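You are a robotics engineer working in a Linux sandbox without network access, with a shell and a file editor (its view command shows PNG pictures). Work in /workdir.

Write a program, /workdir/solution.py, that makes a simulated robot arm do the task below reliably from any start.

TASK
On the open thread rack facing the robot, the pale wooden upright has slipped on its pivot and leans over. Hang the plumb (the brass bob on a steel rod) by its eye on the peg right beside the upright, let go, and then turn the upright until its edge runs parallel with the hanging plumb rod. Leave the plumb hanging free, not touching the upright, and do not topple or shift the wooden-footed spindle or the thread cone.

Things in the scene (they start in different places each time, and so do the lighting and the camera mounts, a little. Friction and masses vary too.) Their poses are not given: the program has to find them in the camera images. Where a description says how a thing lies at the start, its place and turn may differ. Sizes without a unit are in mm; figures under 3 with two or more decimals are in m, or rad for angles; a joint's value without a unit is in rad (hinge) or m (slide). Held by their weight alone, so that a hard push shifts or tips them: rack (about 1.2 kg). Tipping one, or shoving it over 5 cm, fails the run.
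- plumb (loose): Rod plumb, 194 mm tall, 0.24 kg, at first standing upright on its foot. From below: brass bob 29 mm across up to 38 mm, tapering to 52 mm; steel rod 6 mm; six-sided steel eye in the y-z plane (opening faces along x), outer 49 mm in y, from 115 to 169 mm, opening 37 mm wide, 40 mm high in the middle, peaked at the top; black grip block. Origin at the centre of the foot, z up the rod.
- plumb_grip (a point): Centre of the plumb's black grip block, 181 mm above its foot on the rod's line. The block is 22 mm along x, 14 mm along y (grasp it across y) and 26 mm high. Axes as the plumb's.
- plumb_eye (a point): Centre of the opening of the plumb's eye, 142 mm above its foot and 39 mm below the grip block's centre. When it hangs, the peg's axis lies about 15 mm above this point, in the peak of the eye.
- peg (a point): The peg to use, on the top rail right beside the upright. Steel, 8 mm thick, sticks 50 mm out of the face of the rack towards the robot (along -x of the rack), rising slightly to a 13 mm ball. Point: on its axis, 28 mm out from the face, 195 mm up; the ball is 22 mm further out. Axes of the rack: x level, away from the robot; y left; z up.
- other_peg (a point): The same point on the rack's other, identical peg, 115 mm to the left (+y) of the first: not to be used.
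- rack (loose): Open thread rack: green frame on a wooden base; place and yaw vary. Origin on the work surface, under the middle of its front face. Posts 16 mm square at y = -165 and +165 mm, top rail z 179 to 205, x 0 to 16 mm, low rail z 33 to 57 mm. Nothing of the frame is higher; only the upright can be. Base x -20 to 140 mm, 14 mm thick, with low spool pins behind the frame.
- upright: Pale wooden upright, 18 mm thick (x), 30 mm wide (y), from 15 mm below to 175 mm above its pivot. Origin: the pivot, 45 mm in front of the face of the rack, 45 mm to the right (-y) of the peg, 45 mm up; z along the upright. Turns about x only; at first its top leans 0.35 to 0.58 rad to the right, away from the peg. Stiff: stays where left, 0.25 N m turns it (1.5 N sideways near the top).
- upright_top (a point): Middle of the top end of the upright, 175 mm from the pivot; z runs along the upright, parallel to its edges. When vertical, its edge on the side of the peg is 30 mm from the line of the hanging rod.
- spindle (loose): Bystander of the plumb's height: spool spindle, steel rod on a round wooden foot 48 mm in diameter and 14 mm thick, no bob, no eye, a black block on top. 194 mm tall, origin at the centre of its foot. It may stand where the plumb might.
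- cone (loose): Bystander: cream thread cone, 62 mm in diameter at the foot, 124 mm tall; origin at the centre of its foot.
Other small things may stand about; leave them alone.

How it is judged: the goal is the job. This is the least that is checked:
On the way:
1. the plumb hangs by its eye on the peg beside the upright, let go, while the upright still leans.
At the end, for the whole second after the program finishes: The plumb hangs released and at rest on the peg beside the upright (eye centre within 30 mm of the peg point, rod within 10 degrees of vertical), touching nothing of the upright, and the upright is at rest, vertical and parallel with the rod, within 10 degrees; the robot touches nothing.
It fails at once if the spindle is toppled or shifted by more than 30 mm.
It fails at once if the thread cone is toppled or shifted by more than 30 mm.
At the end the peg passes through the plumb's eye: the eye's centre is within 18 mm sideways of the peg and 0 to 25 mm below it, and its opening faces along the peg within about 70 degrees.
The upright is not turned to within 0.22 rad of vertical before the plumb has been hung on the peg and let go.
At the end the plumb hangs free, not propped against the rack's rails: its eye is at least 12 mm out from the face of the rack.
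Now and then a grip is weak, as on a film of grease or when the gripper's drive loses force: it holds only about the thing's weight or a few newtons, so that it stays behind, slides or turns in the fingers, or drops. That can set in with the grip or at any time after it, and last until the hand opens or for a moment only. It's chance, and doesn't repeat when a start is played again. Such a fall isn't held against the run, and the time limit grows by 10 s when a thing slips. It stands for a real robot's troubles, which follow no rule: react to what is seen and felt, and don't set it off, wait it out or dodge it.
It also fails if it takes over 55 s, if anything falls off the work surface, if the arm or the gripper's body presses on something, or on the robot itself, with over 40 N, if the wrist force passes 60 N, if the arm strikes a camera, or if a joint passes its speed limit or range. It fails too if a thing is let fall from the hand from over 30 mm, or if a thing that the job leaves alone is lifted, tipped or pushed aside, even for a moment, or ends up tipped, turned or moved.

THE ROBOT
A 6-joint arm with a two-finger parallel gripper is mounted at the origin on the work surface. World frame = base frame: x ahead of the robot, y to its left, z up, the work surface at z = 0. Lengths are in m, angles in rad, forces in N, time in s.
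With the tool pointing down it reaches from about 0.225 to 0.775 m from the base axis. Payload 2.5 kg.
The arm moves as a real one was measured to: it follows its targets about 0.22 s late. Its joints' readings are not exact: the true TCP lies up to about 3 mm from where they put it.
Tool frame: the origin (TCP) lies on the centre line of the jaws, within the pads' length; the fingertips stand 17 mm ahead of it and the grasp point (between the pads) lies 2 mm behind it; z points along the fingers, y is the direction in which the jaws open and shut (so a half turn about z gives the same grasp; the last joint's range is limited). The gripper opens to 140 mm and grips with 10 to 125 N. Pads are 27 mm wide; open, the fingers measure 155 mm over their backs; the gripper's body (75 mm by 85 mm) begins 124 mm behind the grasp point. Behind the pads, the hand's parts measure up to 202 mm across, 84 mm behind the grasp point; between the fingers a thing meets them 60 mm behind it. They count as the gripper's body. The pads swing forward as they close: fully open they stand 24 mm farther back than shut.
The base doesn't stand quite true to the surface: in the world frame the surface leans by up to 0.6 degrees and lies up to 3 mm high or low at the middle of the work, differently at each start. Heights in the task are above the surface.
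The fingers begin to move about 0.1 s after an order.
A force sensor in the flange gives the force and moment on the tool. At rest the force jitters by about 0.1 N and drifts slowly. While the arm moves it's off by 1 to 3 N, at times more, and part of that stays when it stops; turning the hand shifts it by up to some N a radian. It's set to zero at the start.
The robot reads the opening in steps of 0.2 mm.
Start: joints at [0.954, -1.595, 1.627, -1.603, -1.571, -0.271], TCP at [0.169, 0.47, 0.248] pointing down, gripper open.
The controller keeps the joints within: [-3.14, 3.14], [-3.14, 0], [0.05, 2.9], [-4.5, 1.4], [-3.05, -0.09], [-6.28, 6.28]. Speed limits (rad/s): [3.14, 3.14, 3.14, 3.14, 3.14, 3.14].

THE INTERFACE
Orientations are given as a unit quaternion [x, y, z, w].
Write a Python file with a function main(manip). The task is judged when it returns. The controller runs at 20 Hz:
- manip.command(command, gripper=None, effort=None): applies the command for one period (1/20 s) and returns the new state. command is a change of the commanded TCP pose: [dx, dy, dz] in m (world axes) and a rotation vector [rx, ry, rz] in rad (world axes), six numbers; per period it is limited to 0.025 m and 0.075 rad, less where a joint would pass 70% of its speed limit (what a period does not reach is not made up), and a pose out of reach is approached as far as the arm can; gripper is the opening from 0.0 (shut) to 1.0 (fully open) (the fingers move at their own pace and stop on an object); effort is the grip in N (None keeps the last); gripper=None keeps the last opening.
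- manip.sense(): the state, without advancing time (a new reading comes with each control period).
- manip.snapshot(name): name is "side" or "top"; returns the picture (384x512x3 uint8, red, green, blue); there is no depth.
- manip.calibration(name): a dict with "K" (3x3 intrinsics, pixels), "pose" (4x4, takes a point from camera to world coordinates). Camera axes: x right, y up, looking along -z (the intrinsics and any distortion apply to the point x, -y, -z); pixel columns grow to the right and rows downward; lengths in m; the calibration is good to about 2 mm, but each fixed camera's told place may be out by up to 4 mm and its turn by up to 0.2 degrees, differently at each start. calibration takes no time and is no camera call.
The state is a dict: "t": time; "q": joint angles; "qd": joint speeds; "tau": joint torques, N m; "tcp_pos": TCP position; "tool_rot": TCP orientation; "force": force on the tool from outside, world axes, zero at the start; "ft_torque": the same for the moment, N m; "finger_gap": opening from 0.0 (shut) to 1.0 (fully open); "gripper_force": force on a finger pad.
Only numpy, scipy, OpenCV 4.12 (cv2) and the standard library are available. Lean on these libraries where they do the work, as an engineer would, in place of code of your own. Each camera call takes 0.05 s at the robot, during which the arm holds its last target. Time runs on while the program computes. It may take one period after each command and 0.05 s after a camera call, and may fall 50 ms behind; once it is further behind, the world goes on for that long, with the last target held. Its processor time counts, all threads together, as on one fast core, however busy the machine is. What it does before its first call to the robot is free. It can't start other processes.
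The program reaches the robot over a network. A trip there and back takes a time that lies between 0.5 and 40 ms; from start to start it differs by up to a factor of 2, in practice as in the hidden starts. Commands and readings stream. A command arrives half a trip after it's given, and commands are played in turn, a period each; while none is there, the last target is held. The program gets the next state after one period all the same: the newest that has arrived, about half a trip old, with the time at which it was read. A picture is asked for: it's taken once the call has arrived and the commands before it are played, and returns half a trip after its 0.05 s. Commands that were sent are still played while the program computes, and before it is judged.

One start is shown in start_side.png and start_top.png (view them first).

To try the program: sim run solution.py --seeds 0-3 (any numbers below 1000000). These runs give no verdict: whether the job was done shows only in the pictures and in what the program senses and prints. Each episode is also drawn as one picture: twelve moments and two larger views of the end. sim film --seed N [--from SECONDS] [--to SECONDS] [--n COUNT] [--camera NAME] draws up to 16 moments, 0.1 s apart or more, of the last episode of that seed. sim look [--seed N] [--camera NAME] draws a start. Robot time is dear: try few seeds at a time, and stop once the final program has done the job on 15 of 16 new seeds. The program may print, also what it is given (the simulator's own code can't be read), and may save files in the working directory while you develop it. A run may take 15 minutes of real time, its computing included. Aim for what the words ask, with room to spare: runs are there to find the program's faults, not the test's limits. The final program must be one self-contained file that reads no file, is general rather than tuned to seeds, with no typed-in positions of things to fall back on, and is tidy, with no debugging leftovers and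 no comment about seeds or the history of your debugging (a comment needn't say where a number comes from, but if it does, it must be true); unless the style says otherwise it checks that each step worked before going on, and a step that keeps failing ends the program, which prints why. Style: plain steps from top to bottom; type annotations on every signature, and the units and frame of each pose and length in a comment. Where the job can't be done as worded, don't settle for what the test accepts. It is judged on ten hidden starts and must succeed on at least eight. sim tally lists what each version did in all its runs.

View /workdir/start_side.png

View /workdir/start_top.png

```bash
cd /workdir; ls -la; sim --help; sim run --help; sim look --help; sim film --help; python3 -V; nproc
```

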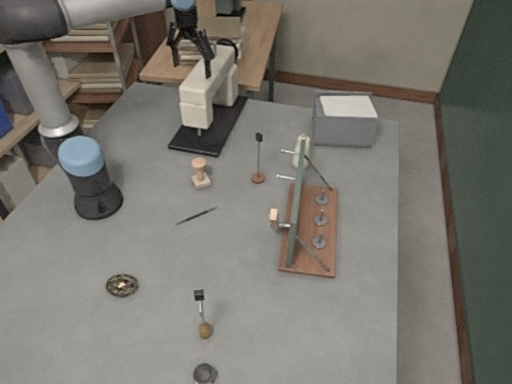

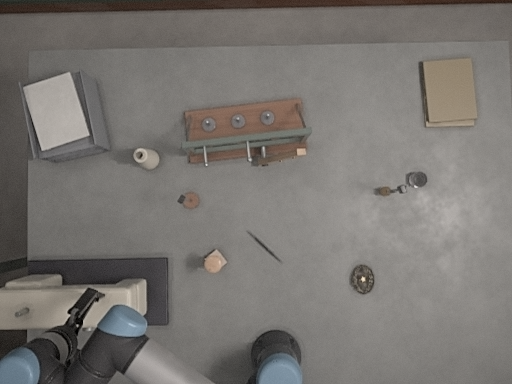

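```text
total 516
drwxr-xr-x  3 agent agent   4096 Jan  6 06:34 .
drwxr-xr-x 23 root  root    4096 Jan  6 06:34 ..
drwxr-xr-x  2 agent agent   4096 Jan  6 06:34 pics
-rw-r--r--  1 agent agent 262660 Jan  1  1970 start_side.png
-rw-r--r--  1 agent agent 246130 Jan  1  1970 start_top.png
usage: sim [-h] {run,look,film,tally} ...

positional arguments:
  {run,look,film,tally}

options:
  -h, --help            show this help message and exit
usage: sim run [-h] [--seeds SEEDS] [--film] program

positional arguments:
  program

options:
  -h, --help     show this help message and exit
  --seeds SEEDS
  --film
usage: sim look [-h] [--seed SEED] [--camera CAMERA]

options:
  -h, --help       show this help message and exit
  --seed SEED
  --camera CAMERA
usage: sim film [-h] [--seed SEED] [--from START] [--to STOP] [--n N]
                [--camera CAMERA]

options:
  -h, --help       show this help message and exit
  --seed SEED
  --from START
  --to STOP
  --n N
  --camera CAMERA
Python 3.13.15
4
```

```bash
cd /workdir; for s in 0 1 2; do sim look --seed $s; done; ls -la . pics; sim tally; python3 -c "import cv2,scipy,numpy;print(cv2.__version__,scipy.__version__,numpy.__version__)"; pip list 2>/dev/null
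```

```text
picture: /workdir/pics/look_1.png
picture: /workdir/pics/look_2.png
picture: /workdir/pics/look_3.png
.:
total 516
drwxr-xr-x  3 agent agent   4096 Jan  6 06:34 .
drwxr-xr-x 23 root  root    4096 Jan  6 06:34 ..
drwxr-xr-x  2 agent agent   4096 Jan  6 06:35 pics
-rw-r--r--  1 agent agent 262660 Jan  1  1970 start_side.png
-rw-r--r--  1 agent agent 246130 Jan  1  1970 start_top.png

pics:
total 808
drwxr-xr-x 2 agent agent   4096 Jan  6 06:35 .
drwxr-xr-x 3 agent agent   4096 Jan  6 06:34 ..
-rw-r--r-- 1 agent agent 271622 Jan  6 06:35 look_1.png
-rw-r--r-- 1 agent agent 266803 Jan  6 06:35 look_2.png
-rw-r--r-- 1 agent agent 270366 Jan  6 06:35 look_3.png
no runs yet
4.12.0 1.16.1 2.3.5
```

View /workdir/pics/look_1.png

View /workdir/pics/look_2.png

View /workdir/pics/look_3.png

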